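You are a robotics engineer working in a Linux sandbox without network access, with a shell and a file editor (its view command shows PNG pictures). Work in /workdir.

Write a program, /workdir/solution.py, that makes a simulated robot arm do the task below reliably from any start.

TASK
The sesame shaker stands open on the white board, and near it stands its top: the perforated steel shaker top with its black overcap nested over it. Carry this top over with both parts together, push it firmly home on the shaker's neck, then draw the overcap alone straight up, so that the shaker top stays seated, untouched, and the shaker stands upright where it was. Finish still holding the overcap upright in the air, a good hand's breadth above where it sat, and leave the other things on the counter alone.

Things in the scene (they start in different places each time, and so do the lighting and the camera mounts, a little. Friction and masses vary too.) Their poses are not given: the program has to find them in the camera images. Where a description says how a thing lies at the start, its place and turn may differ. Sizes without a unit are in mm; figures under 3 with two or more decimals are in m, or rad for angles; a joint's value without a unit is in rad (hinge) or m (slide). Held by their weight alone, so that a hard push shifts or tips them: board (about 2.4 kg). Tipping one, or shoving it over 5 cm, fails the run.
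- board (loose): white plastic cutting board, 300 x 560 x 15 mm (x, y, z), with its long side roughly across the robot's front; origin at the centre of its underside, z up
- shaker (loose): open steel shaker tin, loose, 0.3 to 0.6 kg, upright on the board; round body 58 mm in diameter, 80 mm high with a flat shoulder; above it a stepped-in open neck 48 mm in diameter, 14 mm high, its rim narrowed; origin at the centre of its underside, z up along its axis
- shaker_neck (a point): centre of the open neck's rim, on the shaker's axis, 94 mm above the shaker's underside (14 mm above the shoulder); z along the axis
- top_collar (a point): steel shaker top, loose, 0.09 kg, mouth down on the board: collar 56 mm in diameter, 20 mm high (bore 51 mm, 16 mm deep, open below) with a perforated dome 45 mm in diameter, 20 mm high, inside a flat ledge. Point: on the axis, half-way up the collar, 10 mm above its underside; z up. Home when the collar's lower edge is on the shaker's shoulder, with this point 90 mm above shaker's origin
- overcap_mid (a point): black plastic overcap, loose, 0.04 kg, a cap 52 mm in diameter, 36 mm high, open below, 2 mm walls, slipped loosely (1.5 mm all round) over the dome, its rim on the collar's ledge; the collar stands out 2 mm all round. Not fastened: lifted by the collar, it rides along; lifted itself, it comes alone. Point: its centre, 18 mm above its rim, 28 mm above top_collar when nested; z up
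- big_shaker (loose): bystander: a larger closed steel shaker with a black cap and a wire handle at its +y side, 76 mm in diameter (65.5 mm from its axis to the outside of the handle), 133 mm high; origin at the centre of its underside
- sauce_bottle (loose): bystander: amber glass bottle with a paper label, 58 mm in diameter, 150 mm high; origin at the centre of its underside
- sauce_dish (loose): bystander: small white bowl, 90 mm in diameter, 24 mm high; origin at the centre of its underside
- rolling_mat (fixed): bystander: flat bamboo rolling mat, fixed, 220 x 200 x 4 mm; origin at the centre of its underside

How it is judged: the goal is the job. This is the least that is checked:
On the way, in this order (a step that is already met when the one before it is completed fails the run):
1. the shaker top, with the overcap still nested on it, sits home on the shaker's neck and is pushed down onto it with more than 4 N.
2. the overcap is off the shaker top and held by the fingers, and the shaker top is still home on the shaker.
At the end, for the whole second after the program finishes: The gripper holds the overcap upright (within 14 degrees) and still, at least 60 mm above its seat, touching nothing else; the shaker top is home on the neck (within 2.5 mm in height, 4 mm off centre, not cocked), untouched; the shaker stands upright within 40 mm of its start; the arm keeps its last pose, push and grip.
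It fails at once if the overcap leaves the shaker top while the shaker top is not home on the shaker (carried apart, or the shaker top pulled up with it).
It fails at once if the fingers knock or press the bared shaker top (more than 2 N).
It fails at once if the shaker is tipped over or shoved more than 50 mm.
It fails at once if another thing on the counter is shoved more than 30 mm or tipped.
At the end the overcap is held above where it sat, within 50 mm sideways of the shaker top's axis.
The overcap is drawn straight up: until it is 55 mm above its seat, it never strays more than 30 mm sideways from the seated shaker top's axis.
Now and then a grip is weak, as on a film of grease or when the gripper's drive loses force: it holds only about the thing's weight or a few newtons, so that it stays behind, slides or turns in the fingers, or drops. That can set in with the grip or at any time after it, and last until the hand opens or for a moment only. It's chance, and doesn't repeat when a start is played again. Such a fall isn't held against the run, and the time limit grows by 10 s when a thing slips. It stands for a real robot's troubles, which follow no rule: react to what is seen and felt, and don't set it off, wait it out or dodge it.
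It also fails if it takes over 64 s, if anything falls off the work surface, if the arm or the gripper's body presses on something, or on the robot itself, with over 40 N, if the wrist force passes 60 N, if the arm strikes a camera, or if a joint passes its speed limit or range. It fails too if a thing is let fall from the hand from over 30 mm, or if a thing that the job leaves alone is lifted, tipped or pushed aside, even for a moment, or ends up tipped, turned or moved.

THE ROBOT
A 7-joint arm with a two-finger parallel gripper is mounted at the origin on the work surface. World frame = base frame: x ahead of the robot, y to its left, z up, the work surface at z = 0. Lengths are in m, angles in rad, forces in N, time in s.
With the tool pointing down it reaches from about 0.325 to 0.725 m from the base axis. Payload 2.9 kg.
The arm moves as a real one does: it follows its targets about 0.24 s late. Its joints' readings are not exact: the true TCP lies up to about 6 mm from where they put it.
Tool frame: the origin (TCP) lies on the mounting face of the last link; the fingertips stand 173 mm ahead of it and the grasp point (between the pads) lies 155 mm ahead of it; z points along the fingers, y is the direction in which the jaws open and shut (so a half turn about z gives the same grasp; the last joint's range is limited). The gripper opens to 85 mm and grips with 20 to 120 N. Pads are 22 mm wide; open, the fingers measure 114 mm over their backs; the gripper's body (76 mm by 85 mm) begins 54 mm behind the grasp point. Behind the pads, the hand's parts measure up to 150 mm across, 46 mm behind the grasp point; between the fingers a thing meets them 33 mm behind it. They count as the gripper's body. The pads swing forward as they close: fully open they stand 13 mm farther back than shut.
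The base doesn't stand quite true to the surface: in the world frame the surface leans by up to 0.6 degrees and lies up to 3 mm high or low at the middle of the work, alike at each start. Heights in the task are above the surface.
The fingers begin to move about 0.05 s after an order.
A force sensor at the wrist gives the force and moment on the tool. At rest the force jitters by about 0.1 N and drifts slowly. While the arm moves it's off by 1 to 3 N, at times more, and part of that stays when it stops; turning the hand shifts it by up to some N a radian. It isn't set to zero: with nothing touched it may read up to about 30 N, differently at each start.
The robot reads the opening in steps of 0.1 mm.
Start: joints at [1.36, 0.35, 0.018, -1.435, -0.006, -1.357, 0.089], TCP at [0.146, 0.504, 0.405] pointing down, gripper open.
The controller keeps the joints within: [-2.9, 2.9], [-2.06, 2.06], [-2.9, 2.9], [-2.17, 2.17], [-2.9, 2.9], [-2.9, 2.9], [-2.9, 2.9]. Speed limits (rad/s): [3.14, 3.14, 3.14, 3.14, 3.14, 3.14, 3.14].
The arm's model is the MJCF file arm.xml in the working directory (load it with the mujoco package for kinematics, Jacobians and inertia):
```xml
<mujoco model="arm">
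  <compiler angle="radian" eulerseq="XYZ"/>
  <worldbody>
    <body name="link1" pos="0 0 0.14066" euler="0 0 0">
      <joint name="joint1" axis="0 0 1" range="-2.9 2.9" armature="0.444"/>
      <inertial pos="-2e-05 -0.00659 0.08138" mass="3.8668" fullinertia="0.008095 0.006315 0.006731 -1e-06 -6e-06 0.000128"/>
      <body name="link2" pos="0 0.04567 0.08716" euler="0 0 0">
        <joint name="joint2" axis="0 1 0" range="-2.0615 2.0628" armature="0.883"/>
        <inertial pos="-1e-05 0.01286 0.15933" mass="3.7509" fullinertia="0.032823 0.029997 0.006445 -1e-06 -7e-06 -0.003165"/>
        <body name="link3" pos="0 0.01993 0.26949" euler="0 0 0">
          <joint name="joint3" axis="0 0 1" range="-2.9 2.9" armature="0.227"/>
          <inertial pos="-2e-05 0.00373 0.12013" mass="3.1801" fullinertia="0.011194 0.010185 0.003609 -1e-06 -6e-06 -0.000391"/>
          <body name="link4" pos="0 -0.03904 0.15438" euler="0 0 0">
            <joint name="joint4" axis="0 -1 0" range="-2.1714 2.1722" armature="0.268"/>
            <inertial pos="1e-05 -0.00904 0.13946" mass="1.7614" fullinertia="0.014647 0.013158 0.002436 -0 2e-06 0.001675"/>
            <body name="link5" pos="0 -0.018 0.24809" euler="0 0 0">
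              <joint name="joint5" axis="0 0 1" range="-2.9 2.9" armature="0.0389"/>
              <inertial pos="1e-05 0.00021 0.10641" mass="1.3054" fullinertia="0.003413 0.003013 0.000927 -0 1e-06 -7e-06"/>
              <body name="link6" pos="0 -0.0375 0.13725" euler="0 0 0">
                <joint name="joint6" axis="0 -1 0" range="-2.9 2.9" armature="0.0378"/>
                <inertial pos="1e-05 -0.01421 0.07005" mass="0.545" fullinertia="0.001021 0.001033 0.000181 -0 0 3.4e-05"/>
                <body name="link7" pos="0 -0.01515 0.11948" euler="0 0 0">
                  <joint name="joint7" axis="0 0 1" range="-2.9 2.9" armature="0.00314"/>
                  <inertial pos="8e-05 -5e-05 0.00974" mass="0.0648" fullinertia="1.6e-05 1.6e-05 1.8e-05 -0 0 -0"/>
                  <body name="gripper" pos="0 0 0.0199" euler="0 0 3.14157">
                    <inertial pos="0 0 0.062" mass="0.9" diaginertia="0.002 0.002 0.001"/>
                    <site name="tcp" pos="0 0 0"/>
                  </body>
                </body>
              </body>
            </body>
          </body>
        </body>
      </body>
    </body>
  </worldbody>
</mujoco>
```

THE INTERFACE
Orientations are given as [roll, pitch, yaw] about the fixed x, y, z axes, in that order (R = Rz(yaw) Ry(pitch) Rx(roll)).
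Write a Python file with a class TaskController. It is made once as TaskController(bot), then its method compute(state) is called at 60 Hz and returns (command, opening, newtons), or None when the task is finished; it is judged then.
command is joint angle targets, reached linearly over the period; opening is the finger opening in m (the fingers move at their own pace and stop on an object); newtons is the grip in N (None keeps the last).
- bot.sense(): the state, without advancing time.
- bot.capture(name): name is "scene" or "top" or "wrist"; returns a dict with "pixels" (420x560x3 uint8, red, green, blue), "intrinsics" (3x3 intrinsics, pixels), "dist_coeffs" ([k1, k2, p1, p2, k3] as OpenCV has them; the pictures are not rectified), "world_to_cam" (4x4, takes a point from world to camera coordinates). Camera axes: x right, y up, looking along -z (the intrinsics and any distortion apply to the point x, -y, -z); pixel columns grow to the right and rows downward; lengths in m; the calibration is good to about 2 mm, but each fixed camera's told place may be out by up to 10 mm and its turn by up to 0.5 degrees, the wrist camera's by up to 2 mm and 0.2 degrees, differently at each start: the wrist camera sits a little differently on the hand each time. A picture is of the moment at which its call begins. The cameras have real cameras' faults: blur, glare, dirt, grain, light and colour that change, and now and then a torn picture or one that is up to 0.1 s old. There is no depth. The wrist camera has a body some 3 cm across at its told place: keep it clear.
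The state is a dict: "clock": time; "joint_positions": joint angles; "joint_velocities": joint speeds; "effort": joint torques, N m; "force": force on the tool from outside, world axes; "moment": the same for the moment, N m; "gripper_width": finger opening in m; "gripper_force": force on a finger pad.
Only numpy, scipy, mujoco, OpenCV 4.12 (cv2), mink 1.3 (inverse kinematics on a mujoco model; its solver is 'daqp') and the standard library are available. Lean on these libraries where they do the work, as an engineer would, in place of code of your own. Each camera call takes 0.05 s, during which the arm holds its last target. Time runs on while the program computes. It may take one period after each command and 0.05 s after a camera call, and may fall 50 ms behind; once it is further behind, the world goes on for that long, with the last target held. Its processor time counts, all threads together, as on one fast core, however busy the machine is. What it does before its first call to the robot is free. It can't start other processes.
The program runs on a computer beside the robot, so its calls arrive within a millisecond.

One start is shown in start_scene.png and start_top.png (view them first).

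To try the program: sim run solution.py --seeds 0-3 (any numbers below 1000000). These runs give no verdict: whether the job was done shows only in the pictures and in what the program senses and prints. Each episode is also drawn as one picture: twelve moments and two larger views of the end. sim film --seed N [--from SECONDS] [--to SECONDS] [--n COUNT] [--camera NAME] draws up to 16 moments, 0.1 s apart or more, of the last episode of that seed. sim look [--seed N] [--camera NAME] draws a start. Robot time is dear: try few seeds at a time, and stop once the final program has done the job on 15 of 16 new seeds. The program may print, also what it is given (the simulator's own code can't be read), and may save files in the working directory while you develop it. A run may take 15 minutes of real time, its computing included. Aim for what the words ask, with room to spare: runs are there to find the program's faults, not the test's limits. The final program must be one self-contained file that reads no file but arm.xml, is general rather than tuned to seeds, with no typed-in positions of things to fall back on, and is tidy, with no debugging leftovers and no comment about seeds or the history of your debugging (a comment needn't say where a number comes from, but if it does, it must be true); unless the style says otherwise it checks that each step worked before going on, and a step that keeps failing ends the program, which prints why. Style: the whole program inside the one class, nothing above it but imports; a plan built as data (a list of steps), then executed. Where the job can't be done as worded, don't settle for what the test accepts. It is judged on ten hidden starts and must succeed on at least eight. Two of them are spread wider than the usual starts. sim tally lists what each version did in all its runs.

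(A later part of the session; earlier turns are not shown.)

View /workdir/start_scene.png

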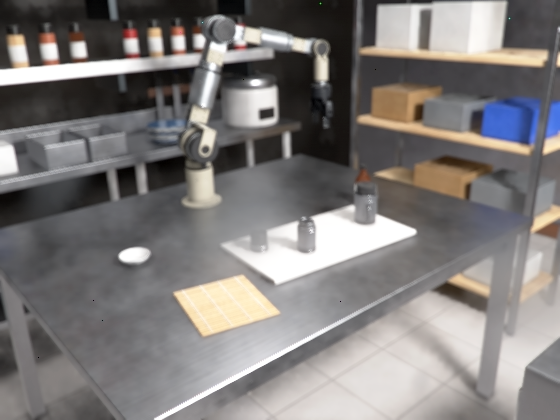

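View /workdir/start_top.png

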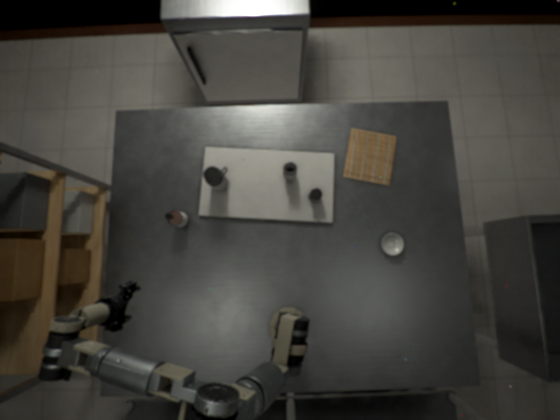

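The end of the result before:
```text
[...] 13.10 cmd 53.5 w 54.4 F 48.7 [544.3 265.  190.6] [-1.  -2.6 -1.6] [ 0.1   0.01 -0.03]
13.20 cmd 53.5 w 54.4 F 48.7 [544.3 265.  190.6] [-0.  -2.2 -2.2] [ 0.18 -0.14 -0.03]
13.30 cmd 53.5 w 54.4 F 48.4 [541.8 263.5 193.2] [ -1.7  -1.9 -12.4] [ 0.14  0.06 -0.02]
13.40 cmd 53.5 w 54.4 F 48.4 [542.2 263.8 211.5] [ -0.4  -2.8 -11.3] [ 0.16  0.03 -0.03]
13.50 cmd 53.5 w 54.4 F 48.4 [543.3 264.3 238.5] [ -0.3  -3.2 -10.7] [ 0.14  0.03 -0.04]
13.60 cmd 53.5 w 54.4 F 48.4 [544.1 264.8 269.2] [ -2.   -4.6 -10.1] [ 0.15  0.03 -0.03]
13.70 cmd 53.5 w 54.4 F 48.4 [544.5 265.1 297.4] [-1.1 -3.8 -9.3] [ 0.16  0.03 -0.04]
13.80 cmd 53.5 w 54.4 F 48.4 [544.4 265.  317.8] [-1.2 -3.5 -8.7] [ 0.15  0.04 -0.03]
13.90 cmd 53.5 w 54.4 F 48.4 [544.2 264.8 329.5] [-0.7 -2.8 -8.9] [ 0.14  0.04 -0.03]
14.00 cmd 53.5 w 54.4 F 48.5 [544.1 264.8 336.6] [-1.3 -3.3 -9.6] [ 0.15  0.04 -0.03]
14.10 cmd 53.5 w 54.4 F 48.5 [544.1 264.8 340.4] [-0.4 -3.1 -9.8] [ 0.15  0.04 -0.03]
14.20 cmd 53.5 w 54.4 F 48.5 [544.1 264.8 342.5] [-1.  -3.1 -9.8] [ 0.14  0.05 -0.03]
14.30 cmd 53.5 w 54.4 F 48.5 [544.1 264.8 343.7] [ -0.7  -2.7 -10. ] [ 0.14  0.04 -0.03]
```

```bash
cd /workdir; cat > dev/t4.py <<'E'
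from off import *
ims=[]
for i in ('682aef','8e1a63'):
    sh,log=load(i); V=[view(c) for c in sh]
    g={'682aef':([0.5442,0.2649,0.0102],[0.5189,0.0838,0.0126]),'8e1a63':([0.6106,0.0211,0.0132],[0.6998,0.1537,0.0128])}[i]
    for n,k,p in (('shaker',4,g[1]),('top',7,g[0]),('top',9,None)):
        if p is None: C.state=V[k]['c']['st']; t,R=C.tool(); p=t+R@[0,0,.18]
        r=C.fit([V[k]],n,np.array(p)); print(n,k,r); ims.append(pic(V[k],[(n,r[0])],box=(265,185,110,130) if k==4 else (265,210,110,130),sc=6))
    for r in (.026,.0255,.025):
        C.SHAPES['top']=[(.028,0,.02),(r,.02,.056)]
        print(r,[np.round(C.fit([V[k]],'top',np.array(g[0]))[0]*1e3,1) for k in (5,6,7,8)])
    C.SHAPES['top']=[(.028,0,.02),(.026,.02,.056)]
sheet(ims,3)
E
python dev/t4.py
```

View /workdir/m.png

```text
shaker 4 (array([0.5185, 0.0833, 0.0121]), 0.7254901960784313)
top 7 (array([0.5438, 0.2646, 0.011 ]), 0.6470588235294118)
top 9 (array([0.5443, 0.2649, 0.1668]), 0.7)
0.026 [array([544.6, 264.9,   5.4]), array([543.7, 264.4,   9.4]), array([543.8, 264.6,  11. ]), array([542.8, 263.5,   5.9])]
0.0255 [array([544.6, 265. ,   8.3]), array([544.2, 264.9,  11.2]), array([544.3, 264.9,  12.1]), array([543. , 263.5,   6.6])]
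0.025 [array([544.7, 265.2,  11.8]), array([544.8, 265.3,  12.9]), array([544.6, 264.9,  12.6]), array([543.4, 263.6,   7.4])]
shaker 4 (array([0.6989, 0.1526, 0.0112]), 0.7647058823529411)
top 7 (array([0.6104, 0.0202, 0.0141]), 0.5294117647058824)
top 9 (array([0.6095, 0.0214, 0.1598]), 0.6052631578947368)
0.026 [array([610.8,  21.2,   7.9]), array([610.4,  19.9,  11.9]), array([610.4,  20.2,  14.1]), array([609.9,  23.2,  20.9])]
0.0255 [array([610.6,  21.5,  11.7]), array([610.5,  20.6,  13.7]), array([610.7,  20.5,  14.8]), array([609.9,  23.2,  21. ])]
0.025 [array([610.4,  21.7,  14.9]), array([610.6,  21.4,  15.4]), array([611. ,  20.8,  15.3]), array([609.7,  22.2,  18.2])]
```

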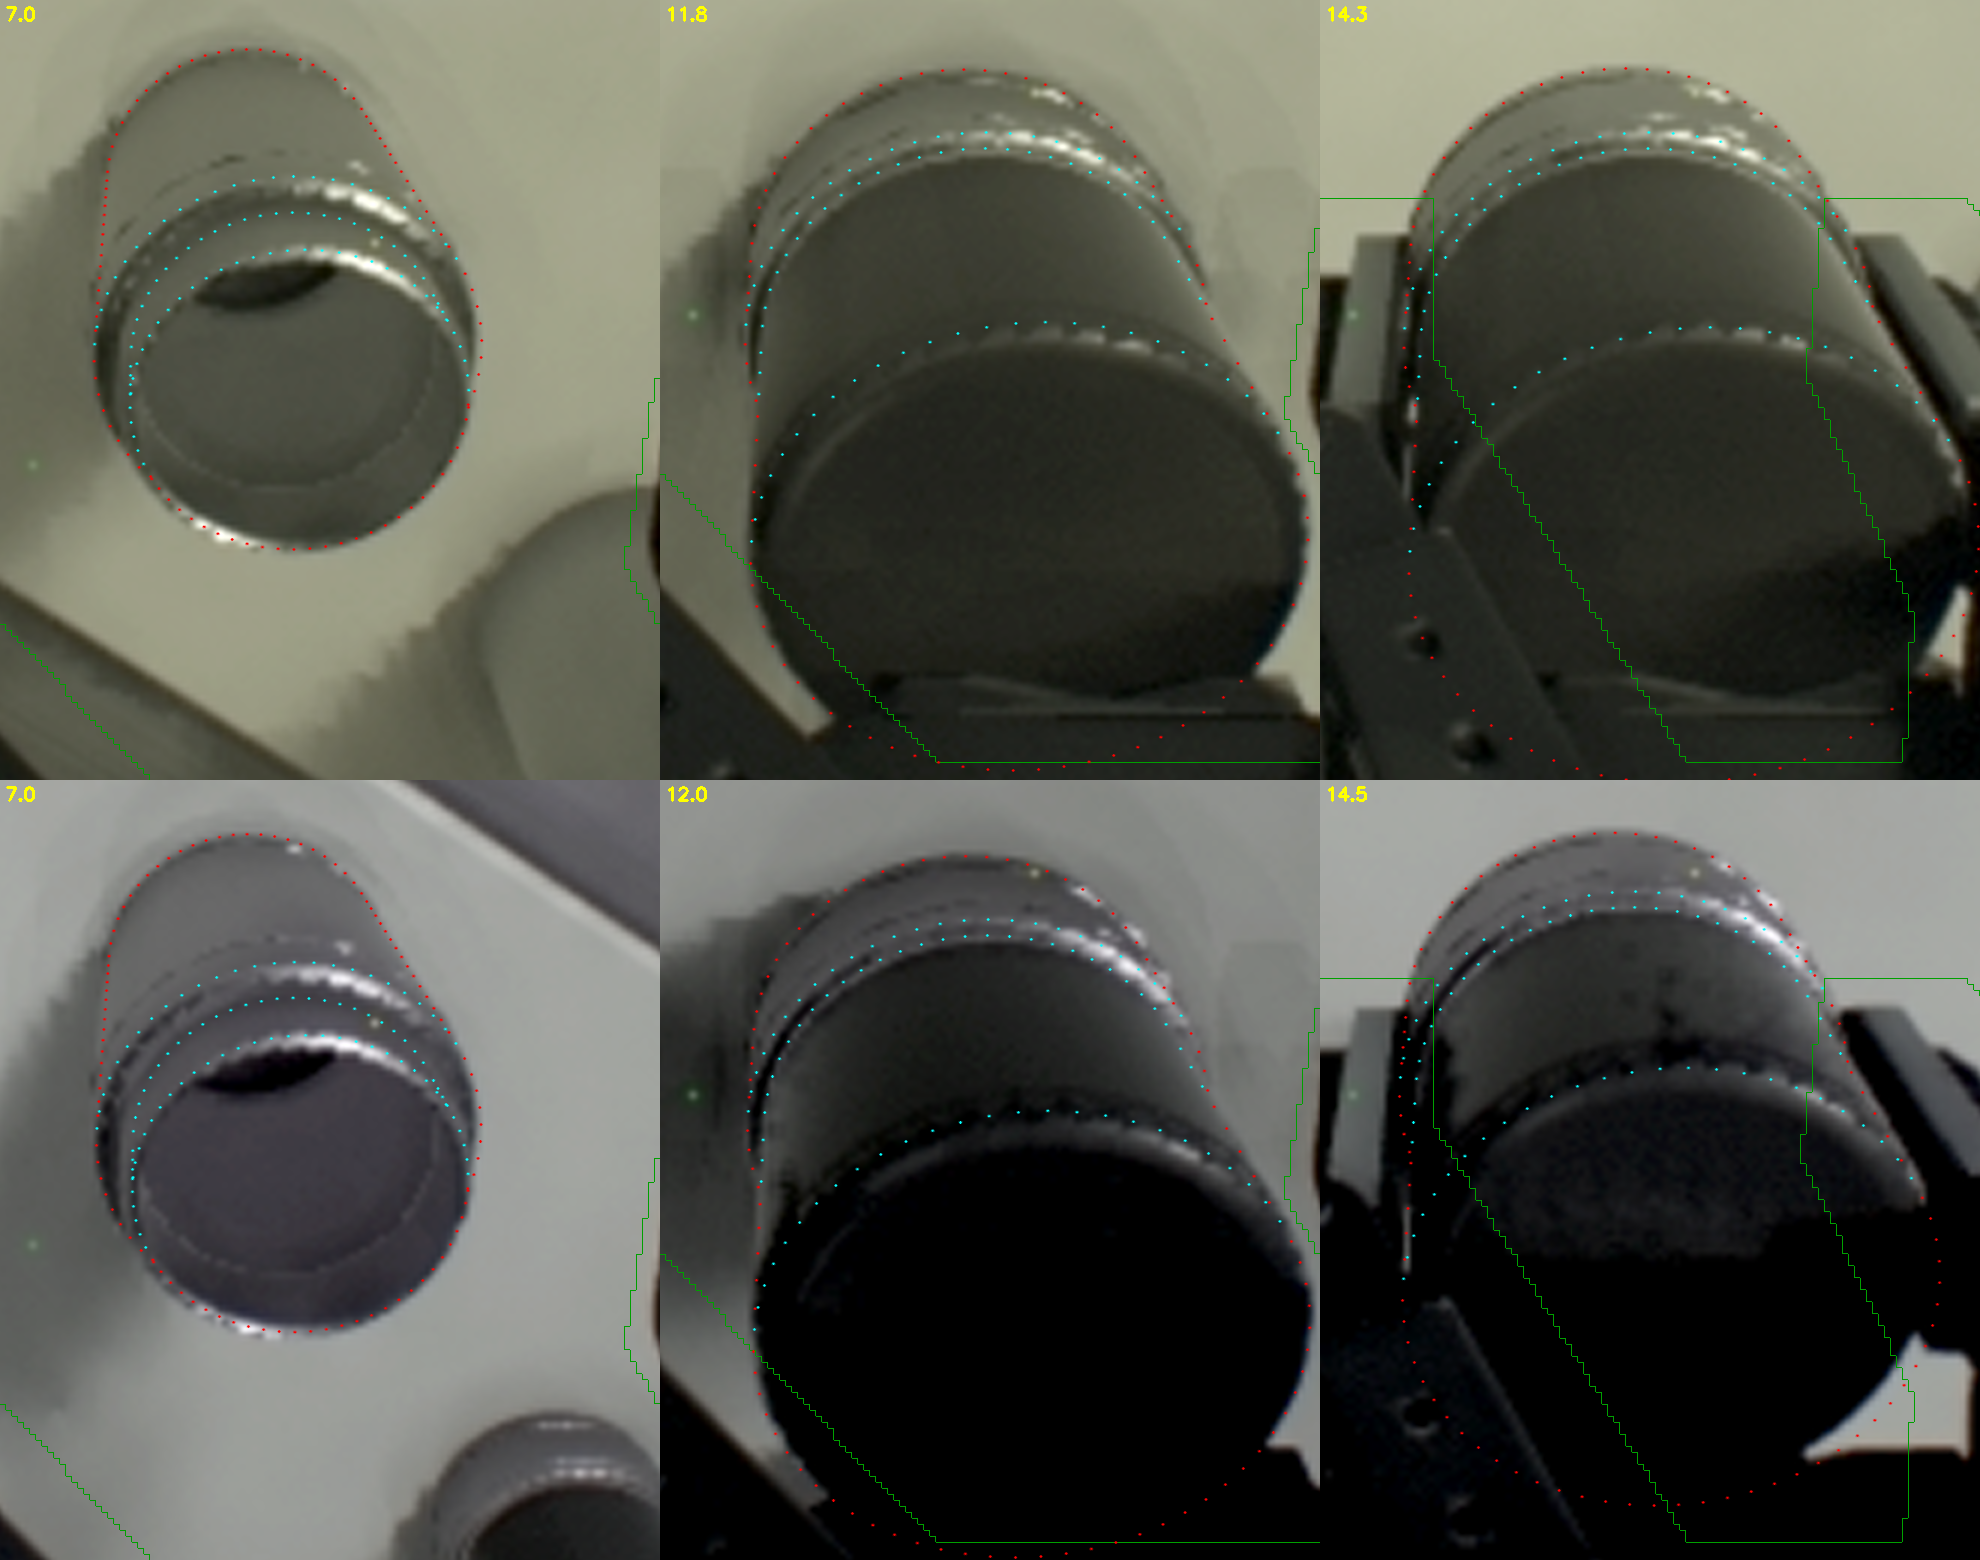

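```bash
cd /workdir; cp solution.py dev/v1.py; cat > solution.py <<'E'
import collections
import itertools

import cv2
import mink
import mujoco
import numpy as np
from scipy.optimize import least_squares
from scipy.spatial.transform import Rotation


class TaskController:
    """Pushes the capped shaker top home on its shaker, then draws the overcap off.

    Things are found by fitting the silhouettes of their known shapes to the pictures.
    A thing's place is the centre of its underside. Steps are generators that yield
    once per control period and raise Fault when their check fails.
    """

    class Fault(Exception):
        """A failed check; `resume` overrides the step at which the plan picks up again."""

        def __init__(self, reason, resume=None):
            super().__init__(reason)
            self.resume = resume

    RATE = 60
    TRIES = 4
    UP = np.array([0.0, 0.0, 1.0])

    BOARD_HALF = np.array([0.150, 0.280])
    BOARD_TOP = 0.015
    SHOULDER, NECK = 0.080, 0.014
    COLLAR, OVERCAP = 0.020, 0.036
    # Stacked cylinders (radius, bottom, top), drawn in a little where edges are rounded.
    SHAPES = {
        "top": [(0.0278, 0.0, 0.019), (0.0256, 0.020, 0.0545)],
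        "overcap": [(0.0256, 0.0, 0.0345)],
        "shaker": [(0.0288, 0.0, 0.079), (0.0235, 0.080, 0.094)],
        "closed shaker": [(0.0288, 0.0, 0.079), (0.0278, 0.080, 0.099)],
        "big shaker": [(0.038, 0.0, 0.098), (0.0345, 0.098, 0.133)],
    }
    SEEN = 0.45  # share of a silhouette that must lie on edges of the picture

    # Each grip's opening is just under the part's diameter. The one for the collar is
    # wider than the overcap, so that a slipping top is never stripped of it.
    OPEN = 0.085
    COLLAR_GRIP = (0.053, 50.0)
    OVERCAP_GRIP = (0.050, 35.0)
    COLLAR_DEPTH = 0.179  # TCP above the top's underside; the overcap just clears the knuckles
    OVERCAP_DEPTH = 0.178  # TCP above the overcap's rim; the fingertips clear the collar
    LOOK_HEIGHT = 0.180  # TCP above the upper end of a thing being measured
    TRAVEL_HEIGHT = 0.345
    SURVEY_HEIGHT = 0.420
    PUSH = 12.0
    DRAW = 0.110

    def __init__(self, bot):
        self.bot = bot
        model = mujoco.MjModel.from_xml_path("arm.xml")
        model.joint("joint4").range[1] = -0.2  # never straighten the elbow
        self.data = mujoco.MjData(model)
        self.config = mink.Configuration(model)
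        self.tool_task = mink.FrameTask("tcp", "site", 1.0, 0.5, lm_damping=1e-3)
        self.elbow_task = mink.PostureTask(model, cost=0.02 * np.eye(7)[2])
        self.elbow_task.set_target(np.zeros(7))
        self.limits = [mink.ConfigurationLimit(model),
                       mink.VelocityLimit(model, {f"joint{i}": 2.4 for i in range(1, 8)})]

        self.state = None
        self.recent = collections.deque(maxlen=8)  # TCP and force over the last periods
        self.pose = None  # commanded x, y, z, yaw of the TCP, tool pointing down
        self.opening, self.newtons = self.OPEN, None
        self.board, self.board_turn = None, None
        self.places, self.yaws = {}, {}
        self.held = None  # place of the gripped thing in the tool frame
        self.centred = None  # TCP at which the pads were centred on the seated top
        self.faults = collections.Counter()

        # name, action, step at which to pick up again if it fails
        self.plan = [
            ("find board", self.find_board, "find board"),
            ("survey", self.survey, "survey"),
            ("measure shaker", self.measure_shaker, "survey"),
            ("measure top", self.measure_top, "survey"),
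            ("grip collar", self.grip_collar, "measure top"),
            ("lift top", self.lift_top, "measure top"),
            ("carry top", self.carry_top, "survey"),
            ("push home", self.push_home, "measure top"),
            ("release collar", self.release_collar, "measure top"),
            ("measure overcap", self.measure_overcap, "measure overcap"),
            ("grip overcap", self.grip_overcap, "measure overcap"),
            ("draw overcap", self.draw_overcap, "measure overcap"),
            ("check result", self.check_result, "check result"),
        ]
        self.runner = self.execute()

    def compute(self, state):
        self.state = state
        self.recent.append((self.tool()[0], np.array(state["force"])))
        try:
            next(self.runner)
        except StopIteration:
            return None
        return self.config.q, self.opening, self.newtons

    def note(self, *a):
        pass

    def execute(self):
        self.config.update(self.state["joint_positions"])
        tcp, axes = self.tool()
        self.pose = np.r_[tcp, np.arctan2(axes[1, 0], axes[0, 0])]
        names = [name for name, _, _ in self.plan]
        index = 0
        while index < len(self.plan):
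            name, action, resume = self.plan[index]
            self.note("==", name)
            try:
                yield from action()
                index += 1
            except self.Fault as fault:
                self.faults[name] += 1
                print(f"{self.state['clock']:.1f} s, {name}: {fault}")
                if self.faults[name] >= self.TRIES:
                    print(f"Giving up: '{name}' keeps failing ({fault}).")
                    return
                index = names.index(fault.resume or resume)
        print("Done: the top is home and the overcap is held above it.")

    # Steps

    def find_board(self):
        yield from self.wait(0.1)
        view = self.look("top")
        corners = np.array([[1, -1, 0], [1, 1, 0], [-1, 1, 0], [-1, -1, 0]]) * np.r_[self.BOARD_HALF, 0]
        sides = np.roll(corners, -1, 0) - corners
        points = np.concatenate([corners + u * sides for u in np.linspace(0.05, 0.95, 8)])
        tangents = np.tile(sides, (8, 1))
        centres = self.grid(np.arange(0.3, 0.8, 0.012), np.arange(-0.35, 0.35, 0.012), [self.BOARD_TOP])
        best = -np.inf
        for turn in Rotation.from_euler("z", np.arange(-0.9, 0.91, 0.05)[:, None]):
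            scores = -self.edge_match(view, centres[:, None] + turn.apply(points), turn.apply(tangents)).mean(1)
            if scores.max() > best:
                best, self.board, self.board_turn = scores.max(), centres[scores.argmax()], turn
        self.note("board", best, self.board, self.board_turn.as_rotvec())
        self.require(best > 0.35, "no board in the top picture")

    def survey(self):
        """Find the three things on the board from three wrist views along it."""
        yield from self.rise(self.TRAVEL_HEIGHT)
        back = 0.08 - 0.03 * (self.faults["survey"] % 2)
        spots = self.board + self.board_turn.apply(self.grid([-back], [0.14, 0.0, -0.14], [0.0]))
        views = []
        for spot in spots if self.pose[1] > self.board[1] else spots[::-1]:
            yield from self.move(np.r_[spot[:2], self.SURVEY_HEIGHT], self.board_turn.as_rotvec()[2], speed=0.4)
            yield from self.settle(0.001)
            views.append(self.look())
        xs, ys = (np.arange(-half + 0.01, half, 0.007) for half in self.BOARD_HALF)
        places = self.board + self.board_turn.apply(self.grid(xs, ys, [0.0]))
        names = ("top", "shaker", "big shaker")
        found = [self.search(views, name, places, 4) for name in names]
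        self.note([[round(s, 2) for _, s in f] for f in found])
        trios = [trio for trio in itertools.product(*found)
                 if all(np.linalg.norm(a[0] - b[0]) > 0.05 for a, b in itertools.combinations(trio, 2))]
        self.require(trios, "the things on the board cannot be told apart")
        for name, (place, support) in zip(names, max(trios, key=lambda trio: sum(s for _, s in trio))):
            self.require(support > 0.4, f"no upright {name} on the board")
            self.places[name] = place
        self.yaws = {name: self.clear_yaw(name) for name in ("top", "shaker")}
        self.note(self.places, self.yaws)

    def measure_shaker(self):
        yield from self.measure("shaker", self.SHOULDER + self.NECK)

    def measure_top(self):
        yield from self.measure("top", self.COLLAR + self.OVERCAP)

    def grip_collar(self):
        yield from self.grip("top", self.places["top"] + self.UP * self.COLLAR_DEPTH, self.COLLAR_GRIP)

    def lift_top(self):
        """Lift the top a little and see that it has come along; if not, set it back."""
        start = self.pose[:3].copy()
        if self.on_shaker():
            return
        yield from self.holding(self.move(start + self.UP * 0.012, speed=0.025), self.wait(0.3))
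        slide = self.slide("top")
        if abs(slide) > 0.003 or not self.firm():
            yield from self.set_back(start + self.UP * max(slide, 0.0))
            raise self.Fault("the grip on the collar is weak")

    def carry_top(self):
        if self.on_shaker():
            return
        start, goal = self.pose[:2].copy(), self.home()
        way, to_big = goal[:2] - start, self.places["big shaker"][:2] - start
        passing = np.linalg.norm(to_big - way * np.clip(to_big @ way / (way @ way), 0, 1))
        height = goal[2] + self.NECK + 0.016
        if passing < 0.115:
            height += self.SHAPES["big shaker"][-1][2] - self.SHOULDER - self.NECK
        yield from self.holding(self.move(np.r_[start, height], speed=0.14))
        try:
            yield from self.holding(self.move(np.r_[goal[:2], height], self.yaws["shaker"], speed=0.2),
                                    self.move(goal + self.UP * (self.NECK + 0.012)), self.settle(0.0006))
        except self.Fault:
            if np.linalg.norm(self.tool()[0][:2] - goal[:2]) < 0.02:
                self.expect_top_on_shaker()
                raise self.Fault("the top fell over the shaker", "measure top")
            raise

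    def push_home(self):
        """Lower the top over the neck and push, giving way to sideways forces."""
        self.expect_top_on_shaker()
        slide = self.slide("top")
        if abs(slide) > 0.003:
            self.held[2] += slide
        home = self.home()
        ahead = np.array([np.cos(self.pose[3]), np.sin(self.pose[3]), 0.0])
        for shift in (0.0, 0.0025, -0.0025):
            if shift:
                above = home + self.UP * (self.NECK + 0.006)
                yield from self.holding(self.rise(above[2]), self.move(above + shift * ahead), self.settle())
            yield from self.holding(self.press(home[2] - 0.006))
            height = self.tool()[0][2] - home[2]
            self.note("pushed", height, self.tool()[0] - home, self.force())
            if height < self.NECK - 0.005:
                break
        pushed = abs(height) < 0.004
        yield from self.ease_off()
        if not pushed:
            yield from self.release()
            raise self.Fault(f"the push ended {height * 1000:.0f} mm from home")

    def release_collar(self):
        tcp, axes = self.tool()
        self.centred = tcp
        seated = tcp + axes @ self.held
        yield from self.release()
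        yield from self.move(np.r_[tcp[:2], seated[2] + self.COLLAR + self.OVERCAP_DEPTH])
        yield from self.settle()
        place, support = self.fit(self.looks(), "top", seated)
        self.note("seated", support, place - seated, place - self.places["shaker"])
        self.require(support > self.SEEN and np.linalg.norm(place - seated) < 0.005, "the top did not stay home")
        self.places["top"] = seated
        self.places["overcap"] = seated + self.UP * self.COLLAR
        self.yaws["overcap"] = self.pose[3]

    def measure_overcap(self):
        """Find the overcap again after it has slipped; at first it is known to be on its seat."""
        if not self.faults["grip overcap"] + self.faults["draw overcap"]:
            return
        self.places["overcap"] = self.places["top"] + self.UP * self.COLLAR
        yield from self.measure("overcap", self.OVERCAP + 0.015)

    def grip_overcap(self):
        place = self.places["overcap"]
        nested = np.linalg.norm((place - self.places["top"])[:2]) < 0.003
        rim = max(place[2], self.places["top"][2] + self.COLLAR)
        spot = np.r_[(self.centred if nested else place)[:2], rim + self.OVERCAP_DEPTH]
        yield from self.grip("overcap", spot, self.OVERCAP_GRIP)

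    def draw_overcap(self):
        """Draw the overcap straight up and see that it stays put; if not, set it back."""
        start = self.pose[:3].copy()
        yield from self.holding(self.move(start + self.UP * self.DRAW, speed=0.06), self.settle(), self.wait(0.3))
        slide = self.slide("overcap")
        if abs(slide) > 0.004 or not self.firm():
            yield from self.set_back(start + self.UP * max(slide, 0.0))
            raise self.Fault("the grip on the overcap is weak")

    def check_result(self):
        yield from self.wait(0.05)
        place, support = self.fit([self.look()], "closed shaker", self.places["shaker"])
        self.note("result", support, place - self.places["shaker"])
        if self.lost():
            raise self.Fault("the overcap slipped out of the fingers", "measure overcap")
        self.require(support > 0.35 and np.linalg.norm(place - self.places["shaker"]) < 0.012,
                     "the shaker and its top are not seen where they stood")

    # Handling

    def require(self, condition, reason):
        if not condition:
            raise self.Fault(reason)

    def measure(self, name, height):
        """Hover over a thing with the open hand and measure its place from close by."""
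        self.opening = self.OPEN
        place, yaw = self.places[name], self.yaws[name]
        spot = place + self.UP * (height + self.LOOK_HEIGHT)
        if np.linalg.norm(spot[:2] - self.pose[:2]) > 0.015 or abs(yaw - self.pose[3]) > 0.05:
            level = max(spot[2], self.TRAVEL_HEIGHT)
            yield from self.rise(level)
            yield from self.move(np.r_[spot[:2], level], yaw)
        yield from self.move(spot, yaw)
        yield from self.settle()
        around = np.arange(-0.018, 0.019, 0.003)
        found = self.search(self.looks(), name, place + self.grid(around, around, [-0.003, 0.003, 0.009]), 2)
        self.places[name], support = max(found, key=lambda result: result[1])
        self.note("measured", name, support, self.places[name], self.places[name] - place)
        self.require(support > self.SEEN, f"the {name} is not where it was expected")

    def grip(self, name, spot, grip):
        """Lower the open hand to `spot`, close it, and note where the thing sits in it."""
        if np.linalg.norm(spot - self.pose[:3]) > 0.002:
            yield from self.move(np.r_[spot[:2], self.pose[2]])
            yield from self.lower(spot[2], 0.07)
            yield from self.settle()
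        self.opening, self.newtons = grip
        yield from self.wait(0.55)
        if not self.firm():
            yield from self.release()
            raise self.Fault(f"no firm grip on the {name}")
        tcp, axes = self.tool()
        place, support = self.fit(self.looks(), name, self.places[name], np.eye(3)[:2])
        self.held = axes.T @ (place - tcp)
        self.note("gripped", name, support, self.held, place - self.places[name], self.state["gripper_width"], self.state["gripper_force"])

    def release(self):
        self.opening = self.OPEN
        yield from self.wait(0.35)

    def set_back(self, spot):
        yield from self.holding(self.lower(spot[2] + 0.001, 0.08), self.wait(0.35))
        yield from self.release()

    def lost(self):
        return self.state["gripper_width"] < self.opening + 0.0003 and self.state["gripper_force"] < 3.0

    def firm(self):
        return self.state["gripper_force"] > 0.4 * self.newtons

    def holding(self, *motions):
        """Run the motions; stop and open the hand as soon as the thing has left it."""
        for _ in itertools.chain(*motions):
            if self.lost():
                self.pose[2] = max(self.pose[2], self.tool()[0][2])
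                yield from self.release()
                raise self.Fault("it slipped out of the fingers")
            yield

    def slide(self, name):
        """How far the gripped thing has slid down in the fingers."""
        tcp, axes = self.tool()
        place = tcp + axes @ self.held
        drops = self.grid([0.0], [0.0], -np.arange(0.0, 0.03 if name == "overcap" else 0.011, 0.001))
        (now, support), = self.search(self.looks(), name, place + drops, 1, self.UP[None])
        self.note("slide", name, place[2] - now[2], support)
        return place[2] - now[2] if support > 0.3 else 0.0

    def home(self):
        """The TCP at which the held top sits home."""
        axes = Rotation.from_euler("xyz", [np.pi, 0.0, self.yaws["shaker"]])
        return self.places["shaker"] + self.UP * self.SHOULDER - axes.apply(self.held)

    def on_shaker(self):
        offset = self.places["top"] - self.places["shaker"] - self.UP * self.SHOULDER
        return np.linalg.norm(offset) < 0.005

    def expect_top_on_shaker(self):
        self.places["top"] = self.places["shaker"] + self.UP * self.SHOULDER
        self.yaws["top"] = self.yaws["shaker"]

    def press(self, floor):
        """Go down until the push has stood for a moment, or the TCP is at height `floor`."""
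        zero = self.force()
        heights = collections.deque(maxlen=24)
        for _ in range(6 * self.RATE):
            force, height = self.force(3) - zero, self.tool()[0][2]
            if force[2] > 0.7 * self.PUSH:
                heights.append(height)
            else:
                heights.clear()
            if height < floor or (len(heights) == heights.maxlen and heights[0] - height < 0.0004):
                return
            sideways = force[:2] - np.clip(force[:2], -0.8, 0.8)
            down = 0.011 if force[2] < 3.0 else 0.0004 * (self.PUSH - force[2])
            self.pose[:3] += np.r_[0.0005 * sideways, -down] / self.RATE
            yield from self.track()
        raise self.Fault("the push does not build up")

    def ease_off(self):
        yield from self.move(np.r_[self.pose[:2], self.tool()[0][2]])
        yield from self.wait(0.35)

    def clear_yaw(self, name):
        """The yaw at which fingers and camera keep clear of the neighbours."""
        place = self.places[name]
        others = [(p, 0.055 if n == "big shaker" else 0.03) for n, p in self.places.items() if n != name]
        for axis, sign in itertools.product((0, 1), (1, -1)):
            beside_board = self.board_turn.inv().apply(place - self.board)  # a bystander may stand there
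            beside_board[axis] = sign * (self.BOARD_HALF[axis] + 0.03)
            others.append((self.board + self.board_turn.apply(beside_board), 0.02))
        turns = np.linspace(-2.2, 2.2, 89)
        yaws = np.arctan2(place[1], place[0]) + turns
        room = np.full(len(yaws), 0.04)
        for centre, radius in others:
            dx, dy, _ = centre - place
            x, y = dx * np.cos(yaws) + dy * np.sin(yaws), dy * np.cos(yaws) - dx * np.sin(yaws)
            fingers = np.hypot(x, np.maximum(np.abs(y) - 0.057, 0.0))
            camera = np.hypot(x - 0.084, y - 0.021)
            room = np.minimum(room, np.minimum(fingers, camera) - 0.02 - radius)
        return yaws[np.argmax(room - 0.004 * np.abs(turns))]

    # Motion

    def tool(self):
        """TCP and tool axes by the joint readings."""
        self.data.qpos[:] = self.state["joint_positions"]
        mujoco.mj_kinematics(self.config.model, self.data)
        site = self.data.site("tcp")
        return site.xpos.copy(), site.xmat.reshape(3, 3).copy()

    def force(self, periods=8):
        return np.mean([force for _, force in self.recent][-periods:], axis=0)

    def track(self):
        """Command `self.pose` for one period."""
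        turn = mink.SO3.from_rpy_radians(np.pi, 0.0, self.pose[3])
        self.tool_task.set_target(mink.SE3.from_rotation_and_translation(turn, self.pose[:3]))
        tasks, period = [self.tool_task, self.elbow_task], 1 / self.RATE
        speeds = mink.solve_ik(self.config, tasks, period, "daqp", 1e-6, limits=self.limits)
        self.config.integrate_inplace(speeds, period)
        yield

    def move(self, spot, yaw=None, speed=0.25):
        """A straight minimum-jerk move at a mean speed of at most `speed`."""
        start = self.pose.copy()
        change = np.r_[spot, start[3] if yaw is None else yaw] - start
        length = np.linalg.norm(change[:3])
        seconds = max(length / speed, 2.2 * np.sqrt(length), abs(change[3]) / 1.0)
        for u in np.linspace(0, 1, int(seconds * self.RATE) + 2)[1:]:
            self.pose = start + change * u ** 3 * (10 - 15 * u + 6 * u * u)
            yield from self.track()

    def rise(self, height):
        if self.pose[2] < height:
            yield from self.move(np.r_[self.pose[:2], height])

    def lower(self, height, speed):
        """Go straight down; back off if the hand meets something."""
        zero, start = self.force(), self.pose[2]
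        for _ in self.move(np.r_[self.pose[:2], height], speed=speed):
            if self.force(3)[2] - zero[2] > 8.0:
                self.pose[2] = self.tool()[0][2]
                yield from self.rise(min(start, self.pose[2] + 0.02))
                raise self.Fault("the hand met something on the way down")
            yield

    def wait(self, seconds):
        for _ in range(round(seconds * self.RATE)):
            yield

    def settle(self, tolerance=0.0002):
        """Wait until the arm has caught up and stopped swaying."""
        yield from self.wait(0.3)
        for _ in range(self.RATE):
            trail = np.array([tcp for tcp, _ in self.recent])
            if np.ptp(trail, axis=0).max() < tolerance and np.linalg.norm(trail[-1] - self.pose[:3]) < 3 * tolerance:
                return
            yield

    # Vision

    @staticmethod
    def grid(xs, ys, zs):
        return np.stack(np.meshgrid(xs, ys, zs), -1).reshape(-1, 3)

    def looks(self):
        return [self.look(), self.look()]

    def look(self, camera="wrist"):
        shot = self.bot.capture(camera)
        grey = cv2.cvtColor(shot["pixels"], cv2.COLOR_RGB2GRAY)
        median = cv2.medianBlur(grey, 3)
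        grey = np.where(cv2.absdiff(grey, median) > 25, median, grey).astype(np.float32)
        lens, to_camera = np.array(shot["intrinsics"]), np.array(shot["world_to_cam"])
        if np.any(shot["dist_coeffs"]):
            grey = cv2.undistort(grey, lens, np.array(shot["dist_coeffs"]))
        view = {"grey": grey, "free": np.ones(grey.shape, np.float32), "slopes": {},
                "eye": np.linalg.inv(to_camera)[:3, 3],
                "projection": lens @ np.diag([1, -1, -1]) @ to_camera[:3]}
        if camera == "wrist":
            self.mask_hand(view)
        return view

    def mask_hand(self, view):
        tcp, axes = self.tool()
        half = self.state["gripper_width"] / 2
        tip = 0.173 - 0.013 * (2 * half / self.OPEN) ** 2.7
        pad = self.grid((-0.012, 0.012), (half - 0.0015, half + 0.016), (tip - 0.040, tip))
        links = np.r_[self.grid((-0.017, 0.017), (half, half + 0.034), [tip - 0.042]),
                      self.grid((-0.020, 0.020), (0.006, 0.060), [0.070])]
        palm = self.grid((-0.032, 0.032), (0.0, 0.045), (0.040, 0.080))
        for part, side in itertools.product((pad, links, palm), (1, -1)):
            pixels = self.project(view, tcp + (part * (1, side, 1)) @ axes.T)
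            cv2.fillConvexPoly(view["free"], cv2.convexHull(pixels.round().astype(np.int32)), 0.0)

    @staticmethod
    def project(view, points):
        rays = points @ view["projection"][:, :3].T + view["projection"][:, 3]
        return rays[..., :2] / np.maximum(rays[..., 2:], 1e-3)

    def project_edges(self, view, points, tangents):
        """Pixels and outward normals of an outline that runs anticlockwise seen from above."""
        pixels = self.project(view, points)
        along = self.project(view, points + 1e-3 * tangents) - pixels
        along /= np.linalg.norm(along, axis=-1, keepdims=True) + 1e-9
        return pixels, along[..., ::-1] * (-1, 1)

    @staticmethod
    def sample(image, pixels):
        return cv2.remap(image, pixels.astype(np.float32), None, cv2.INTER_LINEAR)

    @staticmethod
    def slopes(view, blur):
        """The picture's gradient, relative to the local brightness."""
        if blur not in view["slopes"]:
            smooth = cv2.GaussianBlur(view["grey"], (0, 0), blur)
            gradient = np.dstack([cv2.Sobel(smooth, -1, 1, 0), cv2.Sobel(smooth, -1, 0, 1)]) / 8
            view["slopes"][blur] = gradient * (view["free"] / (cv2.blur(smooth, (9, 9)) + 15))[..., None]
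        return view["slopes"][blur]

    def edge_match(self, view, points, tangents):
        """Near 1 where the picture brightens outwards across the outline, near -1 where it darkens."""
        pixels, normals = self.project_edges(view, points, tangents)
        slopes = self.sample(self.slopes(view, 2.0), pixels)
        return (slopes * normals).sum(-1) / (np.linalg.norm(slopes, axis=-1) + 0.012)

    def silhouette(self, name, eyes, count):
        """For each eye, given relative to the upright thing: points on its cylinders' circles
        and flanks, their tangents, and which of them lie on its silhouette."""
        bearing = np.arctan2(eyes[:, 1], eyes[:, 0])[:, None]
        distance = np.hypot(eyes[:, 0], eyes[:, 1])[:, None]
        ring = bearing + np.linspace(0, 2 * np.pi, count, endpoint=False)
        pieces = []
        for radius, low, high in self.SHAPES[name]:
            pieces += [(radius, ring, z, -np.sin(ring), np.cos(ring), 0.0, True) for z in (low, high)]
            flank = np.arccos(np.minimum(radius / distance, 1.0))
            heights = np.linspace(low, high, int((high - low) * count / (12 * radius)) + 3)[1:-1]
            pieces += [(radius, bearing + side * flank, heights, 0.0, 0.0, side, distance > 1.3 * radius)
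                       for side in (1, -1)]
        columns = zip(*(np.broadcast_arrays(*piece) for piece in pieces))
        radii, angle, z, tx, ty, tz, outer = (np.concatenate(column, 1) for column in columns)
        x, y = radii * np.cos(angle), radii * np.sin(angle)
        dx, dy, dz = eyes[:, :1] - x, eyes[:, 1:2] - y, eyes[:, 2:] - z
        nearest_axis = -(x * dx + y * dy) / (dx * dx + dy * dy + 1e-12)
        for radius, low, high in self.SHAPES[name]:
            t = np.clip(nearest_axis, (low - z) / dz, (high - z) / dz)
            outer &= np.hypot(x + t * dx, y + t * dy) > radius - 2e-4
        return np.stack([x, y, z], -1), np.stack([tx, ty, tz], -1), outer

    def search(self, views, name, places, count, freedoms=np.eye(3)):
        """Fit the thing at the `count` most promising of `places`."""
        scores = np.zeros(len(places))
        for view in views:
            points, tangents, outer = self.silhouette(name, view["eye"] - places, 16 if len(places) > 100 else 64)
            scores += (self.edge_match(view, points + places[:, None], tangents) * outer).sum(1) / outer.sum(1)
        found = []
        for _ in range(count):
            place = places[scores.argmax()]
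            scores[np.linalg.norm(places - place, axis=1) < 0.006 * count] = -np.inf
            found.append(self.fit(views, name, place, freedoms))
        return found

    def fit(self, views, name, guess, freedoms=np.eye(3)):
        """Shift the thing along `freedoms` until its silhouette lies on the pictures' edges.
        Returns its place and the share of the silhouette that does."""
        def misfit(shift):
            place = guess + shift @ freedoms
            return np.concatenate([weights * ((self.project(view, points + place) - pixels) * normals).sum(1)
                                   for view, (points, pixels, normals, weights) in zip(views, edges)])

        shift = np.zeros(len(freedoms))
        for reach in (4, 3, 2):
            edges = [self.find_edges(view, name, guess + shift @ freedoms, reach) for view in views]
            shift = least_squares(lambda s: np.r_[misfit(s), s / 0.01], shift,
                                  loss="soft_l1", f_scale=0.3, x_scale=1e-3, ftol=1e-4).x
        weights = np.concatenate([edge[3] for edge in edges])
        on_edge = (weights > 0.25) & (np.abs(misfit(shift)) < weights)
        return guess + shift @ freedoms, on_edge.sum() / max(len(on_edge), 15 * len(views))

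    def find_edges(self, view, name, place, reach):
        """The sharpest outward brightening within `reach` pixels of each silhouette point."""
        points, tangents, outer = (a[0] for a in self.silhouette(name, (view["eye"] - place)[None], 64))
        pixels, normals = self.project_edges(view, points + place, tangents)
        offsets = np.arange(-reach, reach + 0.01, 0.25)
        lines = pixels[:, None] + offsets[:, None] * normals[:, None]
        outer &= self.sample(view["free"], lines).min(1) > 0.99
        slope = (self.sample(self.slopes(view, 0.7), lines) * normals[:, None]).sum(-1)
        peak = np.maximum(slope.max(1), 0.0)
        near_peak = np.abs(offsets - offsets[slope.argmax(1)][:, None]) <= 1.25
        crest = np.maximum(slope - 0.7 * peak[:, None], 0.0) * near_peak
        shift = (crest * offsets).sum(1) / (crest.sum(1) + 1e-9)
        weights = peak / (peak + 0.03) * (np.abs(shift) < reach - 0.5)
        return points[outer], (pixels + shift[:, None] * normals)[outer], normals[outer], weights[outer]
E
python - <<'E'
s=open('/workdir/dev/off.py').read()
s=s.replace("P,T,S,V=C.outline(n,(v['eye']-p)[None],64)","P,T,V=C.silhouette(n,(v['eye']-p)[None],64); S=V")
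open('/workdir/dev/off.py','w').write(s)
E
cat > dev/t1.py <<'E'
from off import *
from scipy.spatial.transform import Rotation
for f in sorted(glob.glob('data/a_*')):
    sh,log=pickle.load(open(f,'rb')); b.c=sh[0]; C.state=sh[0]['st']; list(C.find_board())
    V=[view(c) for c in sh[2:4]]
    xs, ys = (np.arange(-half + 0.01, half, 0.007) for half in C.BOARD_HALF)
    pl = C.board + C.board_turn.apply(C.grid(xs, ys, [0.0]))
    for n in ('top','shaker','big shaker'):
        t=time.process_time(); r=C.search(V,n,pl,4); print(n,[(np.round(p*1e3).astype(int).tolist(),round(s,2)) for p,s in r],round(time.process_time()-t,2))
ims=[]
for i in ('682aef','8e1a63'):
    sh,log=load(i); V=[view(c) for c in sh]
    tp,sk=map(np.array,{'682aef':([0.5442,0.2649,0.0122],[0.5189,0.0838,0.0126]),'8e1a63':([0.6106,0.0211,0.0142],[0.6998,0.1537,0.0128])}[i])
    def f(k,n,p,fr=np.eye(3)):
        r=C.fit([V[k]],n,p,fr); print(k,n,np.round(r[0]*1e3,1),round(r[1],2)); return r[0]
    for k in (3,4): s=f(k,'shaker',sk)
    for k in (5,6,7): t=f(k,'top',tp)
    t=f(8,'top',t,np.eye(3)[:2])
    ims.append(pic(V[8],[('top',t)],box=(255,205,130,140),sc=4))
    C.state=V[8]['c']['st']; p,R=C.tool(); C.held=R.T@(t-p); print('held',C.held); C.note=print
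    for k in (9,10): b.c=sh[k]; C.state=sh[k]['st']; C.slide('top')
    t=f(12,'top',s+[0,0,.08]); c=f(12,'overcap',s+[0,0,.1]); c=f(13,'overcap',c,np.eye(3)[:2])
    ims.append(pic(V[13],[('overcap',c)],box=(255,205,130,140),sc=4))
    C.state=V[13]['c']['st']; p,R=C.tool(); C.held=R.T@(c-p)
    for k in (14,15): b.c=sh[k]; C.state=sh[k]['st']; C.slide('overcap')
    ims.append(pic(V[15],[('closed shaker',f(15,'closed shaker',s))],box=(255,165,130,140),sc=4))
sheet(ims,3)
E
OMP_NUM_THREADS=1 python dev/t1.py
```

View /workdir/m.png

```text
top [([508, 122, 14], 0.88), ([584, -179, 16], 0.41), ([586, -201, 22], 0.37), ([501, 150, 11], 0.38)] 0.54
shaker [([507, 124, 12], 0.38), ([587, -189, 13], 0.7), ([583, -157, 21], 0.31), ([474, -122, 18], 0.37)] 0.33
big shaker [([478, -133, 14], 0.68), ([493, -82, 9], 0.26), ([590, -168, 14], 0.18), ([596, -210, 3], 0.4)] 0.29
top [([546, 265, 13], 0.77), ([507, 72, 18], 0.35), ([545, 278, 25], 0.42), ([520, 104, 19], 0.4)] 0.28
shaker [([520, 85, 14], 0.75), ([542, 266, 14], 0.34), ([487, -32, 18], 0.27), ([462, -42, 15], 0.24)] 0.25
big shaker [([492, -57, 14], 0.65), ([533, 272, 9], 0.19), ([475, -40, 16], 0.21), ([510, 94, 13], 0.25)] 0.25
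top [([653, 186, 13], 0.61), ([515, -84, 14], 0.36), ([579, 57, 12], 0.4), ([598, 27, 23], 0.22)] 0.24
shaker [([524, -86, 13], 0.85), ([596, 44, 19], 0.26), ([642, 181, 12], 0.25), ([667, 189, 14], 0.32)] 0.25
big shaker [([600, 69, 12], 0.58), ([515, -91, 17], 0.31), ([605, 46, 20], 0.17), ([494, -80, 18], 0.22)] 0.25
3 shaker [519.6  84.8  14.1] 0.89
4 shaker [518.9  83.7  12.7] 0.74
5 top [544.6 265.    9.4] 0.87
6 top [544.6 265.3  13.1] 0.86
7 top [544.8 265.5  13.7] 0.76
8 top [545.4 265.4  13.7] 0.75
held [0.0012 0.     0.177 ]
slide top -0.0006730743076359957 0.9629629629629629
slide top 0.012053015191627922 0.3958333333333333
12 top [520.6  84.4  96.7] 0.8
12 overcap [521.4  85.  117.6] 0.59
13 overcap [522.3  84.9 117.6] 0.63
slide overcap 0.031526659258463374 0.4
slide overcap 0.0003416281807165633 0.43902439024390244
15 closed shaker [519.7  84.3  13.8] 0.65
3 shaker [700.4 154.6  13.8] 1.0
4 shaker [699.3 153.   12. ] 0.76
5 top [610.6  21.6  12.9] 0.78
6 top [610.7  21.2  15.6] 0.76
7 top [610.8  21.5  16.5] 0.62
8 top [610.6  21.5  16.5] 0.59
held [ 0.0002 -0.0004  0.177 ]
slide top 0.007950385022371664 0.75
slide top 0.009118668165057867 0.5384615384615384
12 top [701.2 154.8  94.7] 0.73
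12 overcap [701.1 154.8 114.6] 0.72
13 overcap [701.7 153.7 114.6] 0.72
slide overcap -7.513408553011525e-05 0.851063829787234
slide overcap -6.743009272106026e-05 1.0
15 closed shaker [701.2 154.3  14.9] 0.7
```

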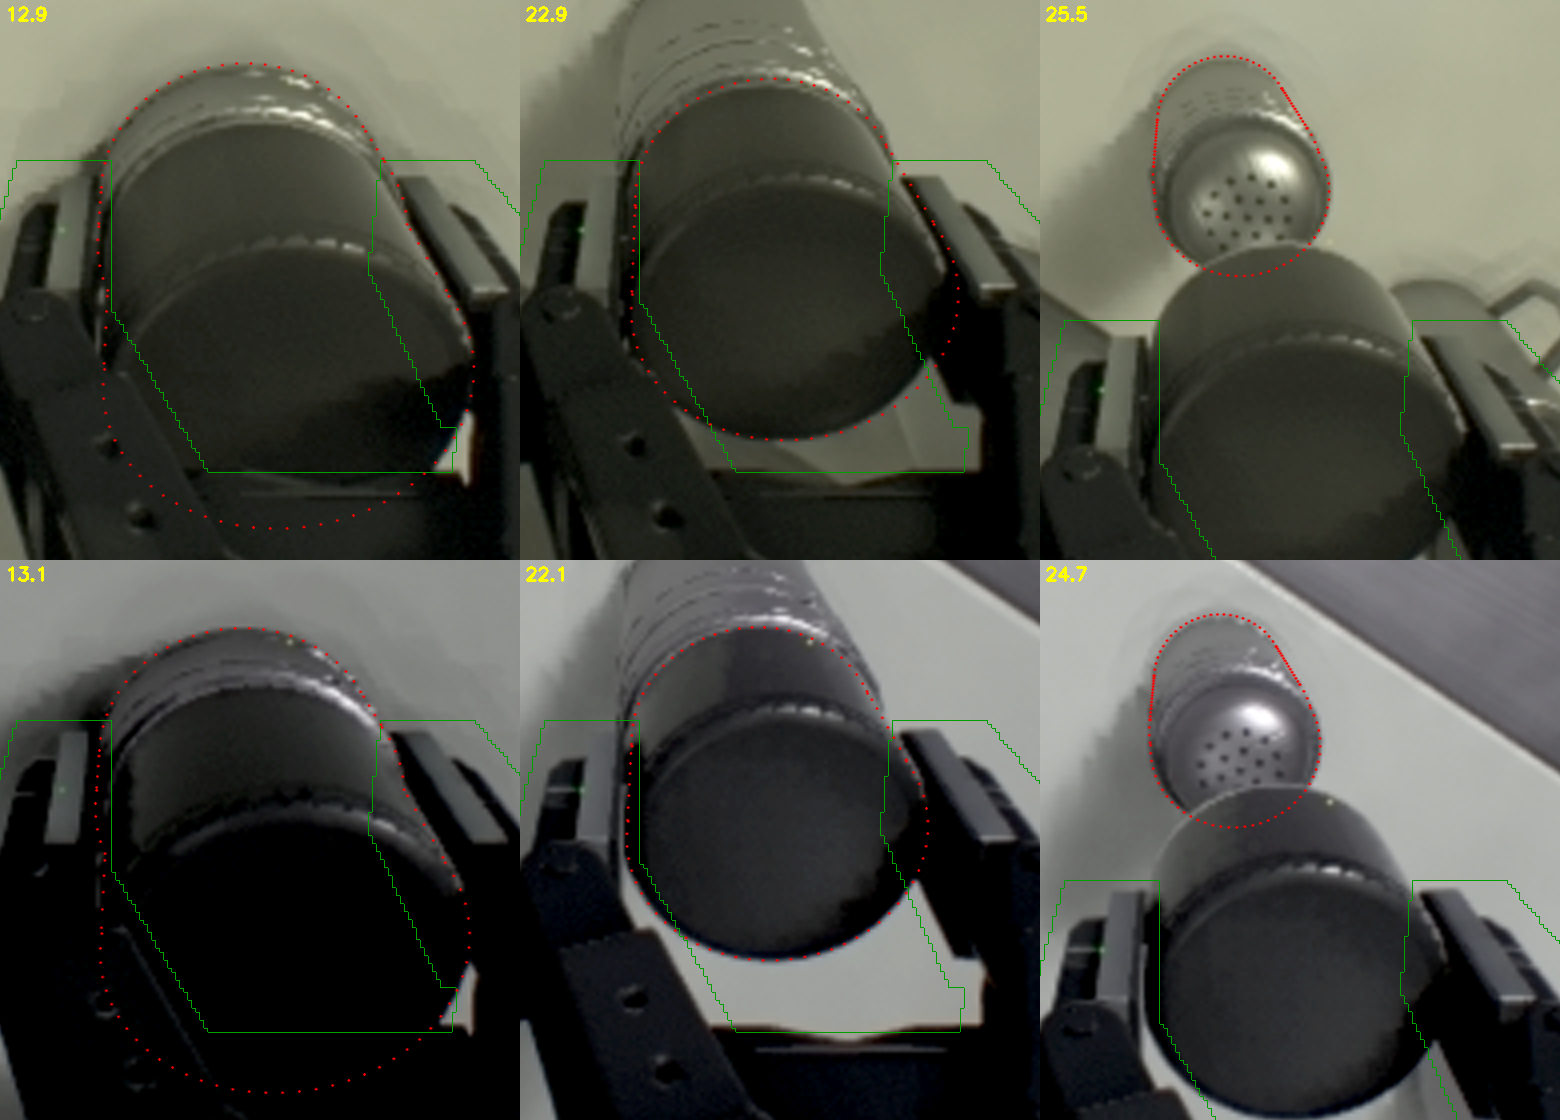

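```bash
cd /workdir; cat > dev/cal.py <<'E'
from off import *
from scipy.optimize import least_squares
from scipy.spatial.transform import Rotation
obs=[];x0=[]
C.SHAPES['all']=[(0.029,0,.079),(.028,.08,.099),(.026,.1,.1345)]
C.SHAPES['top']=[(.028,0,.019),(.026,.02,.0545)]
C.SHAPES['shaker']=[(.029,0,.079),(.0235,.08,.094)]
def cls(n,P):
    r=np.hypot(P[:,0],P[:,1]); z=P[:,2]-(.08 if n=='all' else 0); c=np.zeros(len(P),int)
    zz=P[:,2]
    c[(r>.0285)]=1; c[(r>.0285)&(zz<1e-5)]=0; c[(r>.0285)&(zz>.0789)]=2; c[r<.024]=3
    col=abs(r-.028)<1e-4; c[col]=5; c[col&(z<1e-5)]=4
    cap=abs(r-.026)<1e-4; c[cap]=6; c[cap&(z>.0544)]=7
    return c
names='body_bot body_flank shoulder rim collar_bot collar cap_flank cap_top'.split()
runs={'682aef':([0.5446,0.2653,0.0125],[0.5189,0.0838,0.0126]),'8e1a63':([0.6106,0.0211,0.015],[0.6998,0.1537,0.0128])}
for j,(i,(tp,sk)) in enumerate(runs.items()):
    sh,log=load(i); V=[view(c) for c in sh]; x0+=tp+sk+[0,0,0,0]
    for k,n,p in [(3,'shaker',sk),(4,'shaker',sk),(5,'top',tp),(6,'top',tp),(7,'top',tp),(12,'all',sk)]:
        p,s=C.fit([V[k]],n,np.array(p)); P,px,nn,w=C.find_edges(V[k],n,p,2); c=cls(n,P)
        res=((px-C.project(V[k],P+p))*nn).sum(1); m=w>.3
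        print(i,k,n,np.round(p*1e3,1),round(s,2),{names[q]:(round(np.median(res[m&(c==q)]),2),(m&(c==q)).sum()) for q in range(8) if (m&(c==q)).any()})
        obs.append((j,n,V[k],P[m],px[m],nn[m],w[m],c[m]))
x0=np.array(x0+[0]*9)
def f(x):
    out=[];dr=x[-9:-1]
    for j,n,v,P,px,nn,w,c in obs:
        y=x[10*j:10*j+10]; p=y[:3] if n=='top' else y[3:6]
        Q=P.copy(); r=np.hypot(P[:,0],P[:,1]); Q[:,:2]*=(1+dr[c]/r)[:,None]
        if n=='all': Q[:,:2]+=(c>=4)[:,None]*y[8:10]
        out.append(w*(((C.project(v,Q+p)+y[6:8]-px)*nn).sum(1)+x[-1]))
    for j in range(2): out+= [x[10*j+6:10*j+8]/1.5*.3,x[10*j+8:10*j+10]/1e-3*.3]
    out.append(dr/np.array([1,.1,1,1,1,.1,.1,1])/1e-3*.3)
    return np.concatenate(out)
r=least_squares(f,x0,loss='soft_l1',f_scale=.2,x_scale='jac').x
print(dict(zip(names,np.round(r[-9:-1]*1e3,2))),'bias px',r[-1]); print(r[:20].reshape(2,10))
E
python dev/cal.py
```

```text
682aef 3 shaker [519.6  84.6  12.6] 0.89 {'body_bot': (-0.38, 13), 'shoulder': (-0.0, 57)}
682aef 4 shaker [518.6  83.4  12.1] 0.74 {'body_bot': (0.06, 22), 'body_flank': (0.02, 18), 'shoulder': (-0.15, 20), 'rim': (0.08, 29)}
682aef 5 top [544.6 264.8   6.7] 0.86 {'collar_bot': (0.19, 15), 'collar': (-0.29, 20), 'cap_top': (0.03, 38)}
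682aef 6 top [544.  264.7  11.4] 0.86 {'collar_bot': (0.33, 25), 'collar': (-0.11, 16), 'cap_flank': (-0.67, 8), 'cap_top': (0.05, 41)}
682aef 7 top [544.4 264.9  12.5] 0.75 {'collar_bot': (0.09, 22), 'collar': (0.15, 13), 'cap_flank': (-0.34, 10), 'cap_top': (-0.23, 19)}
682aef 12 all [519.3  83.1  14.6] 0.76 {'body_bot': (0.1, 22), 'body_flank': (-0.61, 21), 'shoulder': (0.65, 8), 'collar': (0.52, 16), 'cap_flank': (-0.24, 10), 'cap_top': (-0.05, 36)}
8e1a63 3 shaker [700.3 154.4  12.3] 1.0 {'body_bot': (-0.31, 11), 'shoulder': (0.01, 57)}
8e1a63 4 shaker [699.  152.7  11.4] 0.78 {'body_bot': (0.04, 25), 'body_flank': (-0.09, 20), 'shoulder': (-0.11, 20), 'rim': (0.17, 29)}
8e1a63 5 top [610.8  21.1   9. ] 0.77 {'collar_bot': (0.69, 13), 'collar': (-0.03, 17), 'cap_top': (-0.01, 38)}
8e1a63 6 top [610.5  20.3  13.9] 0.76 {'collar_bot': (0.35, 18), 'collar': (0.08, 9), 'cap_flank': (-0.28, 8), 'cap_top': (-0.1, 41)}
8e1a63 7 top [610.7  20.7  15.3] 0.61 {'collar_bot': (0.15, 16), 'collar': (-0.13, 8), 'cap_flank': (-0.33, 8), 'cap_top': (-0.0, 19)}
8e1a63 12 all [700.  153.8  12.7] 0.73 {'body_bot': (-0.28, 24), 'body_flank': (0.45, 19), 'shoulder': (-0.31, 7), 'collar': (0.05, 8), 'cap_flank': (-0.12, 10), 'cap_top': (0.04, 41)}
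{'body_bot': -0.26, 'body_flank': 0.0, 'shoulder': 0.01, 'rim': -0.34, 'collar_bot': 0.47, 'collar': 0.05, 'cap_flank': -0.17, 'cap_top': -0.25} bias px -0.5308996710415805
[[ 0.5448  0.2655  0.0141  0.5198  0.0851  0.0164  0.0954 -0.0082  0.0002 -0.0011]
 [ 0.6111  0.0208  0.0169  0.7005  0.1534  0.0158 -0.8212 -0.6688  0.0009  0.0012]]
```

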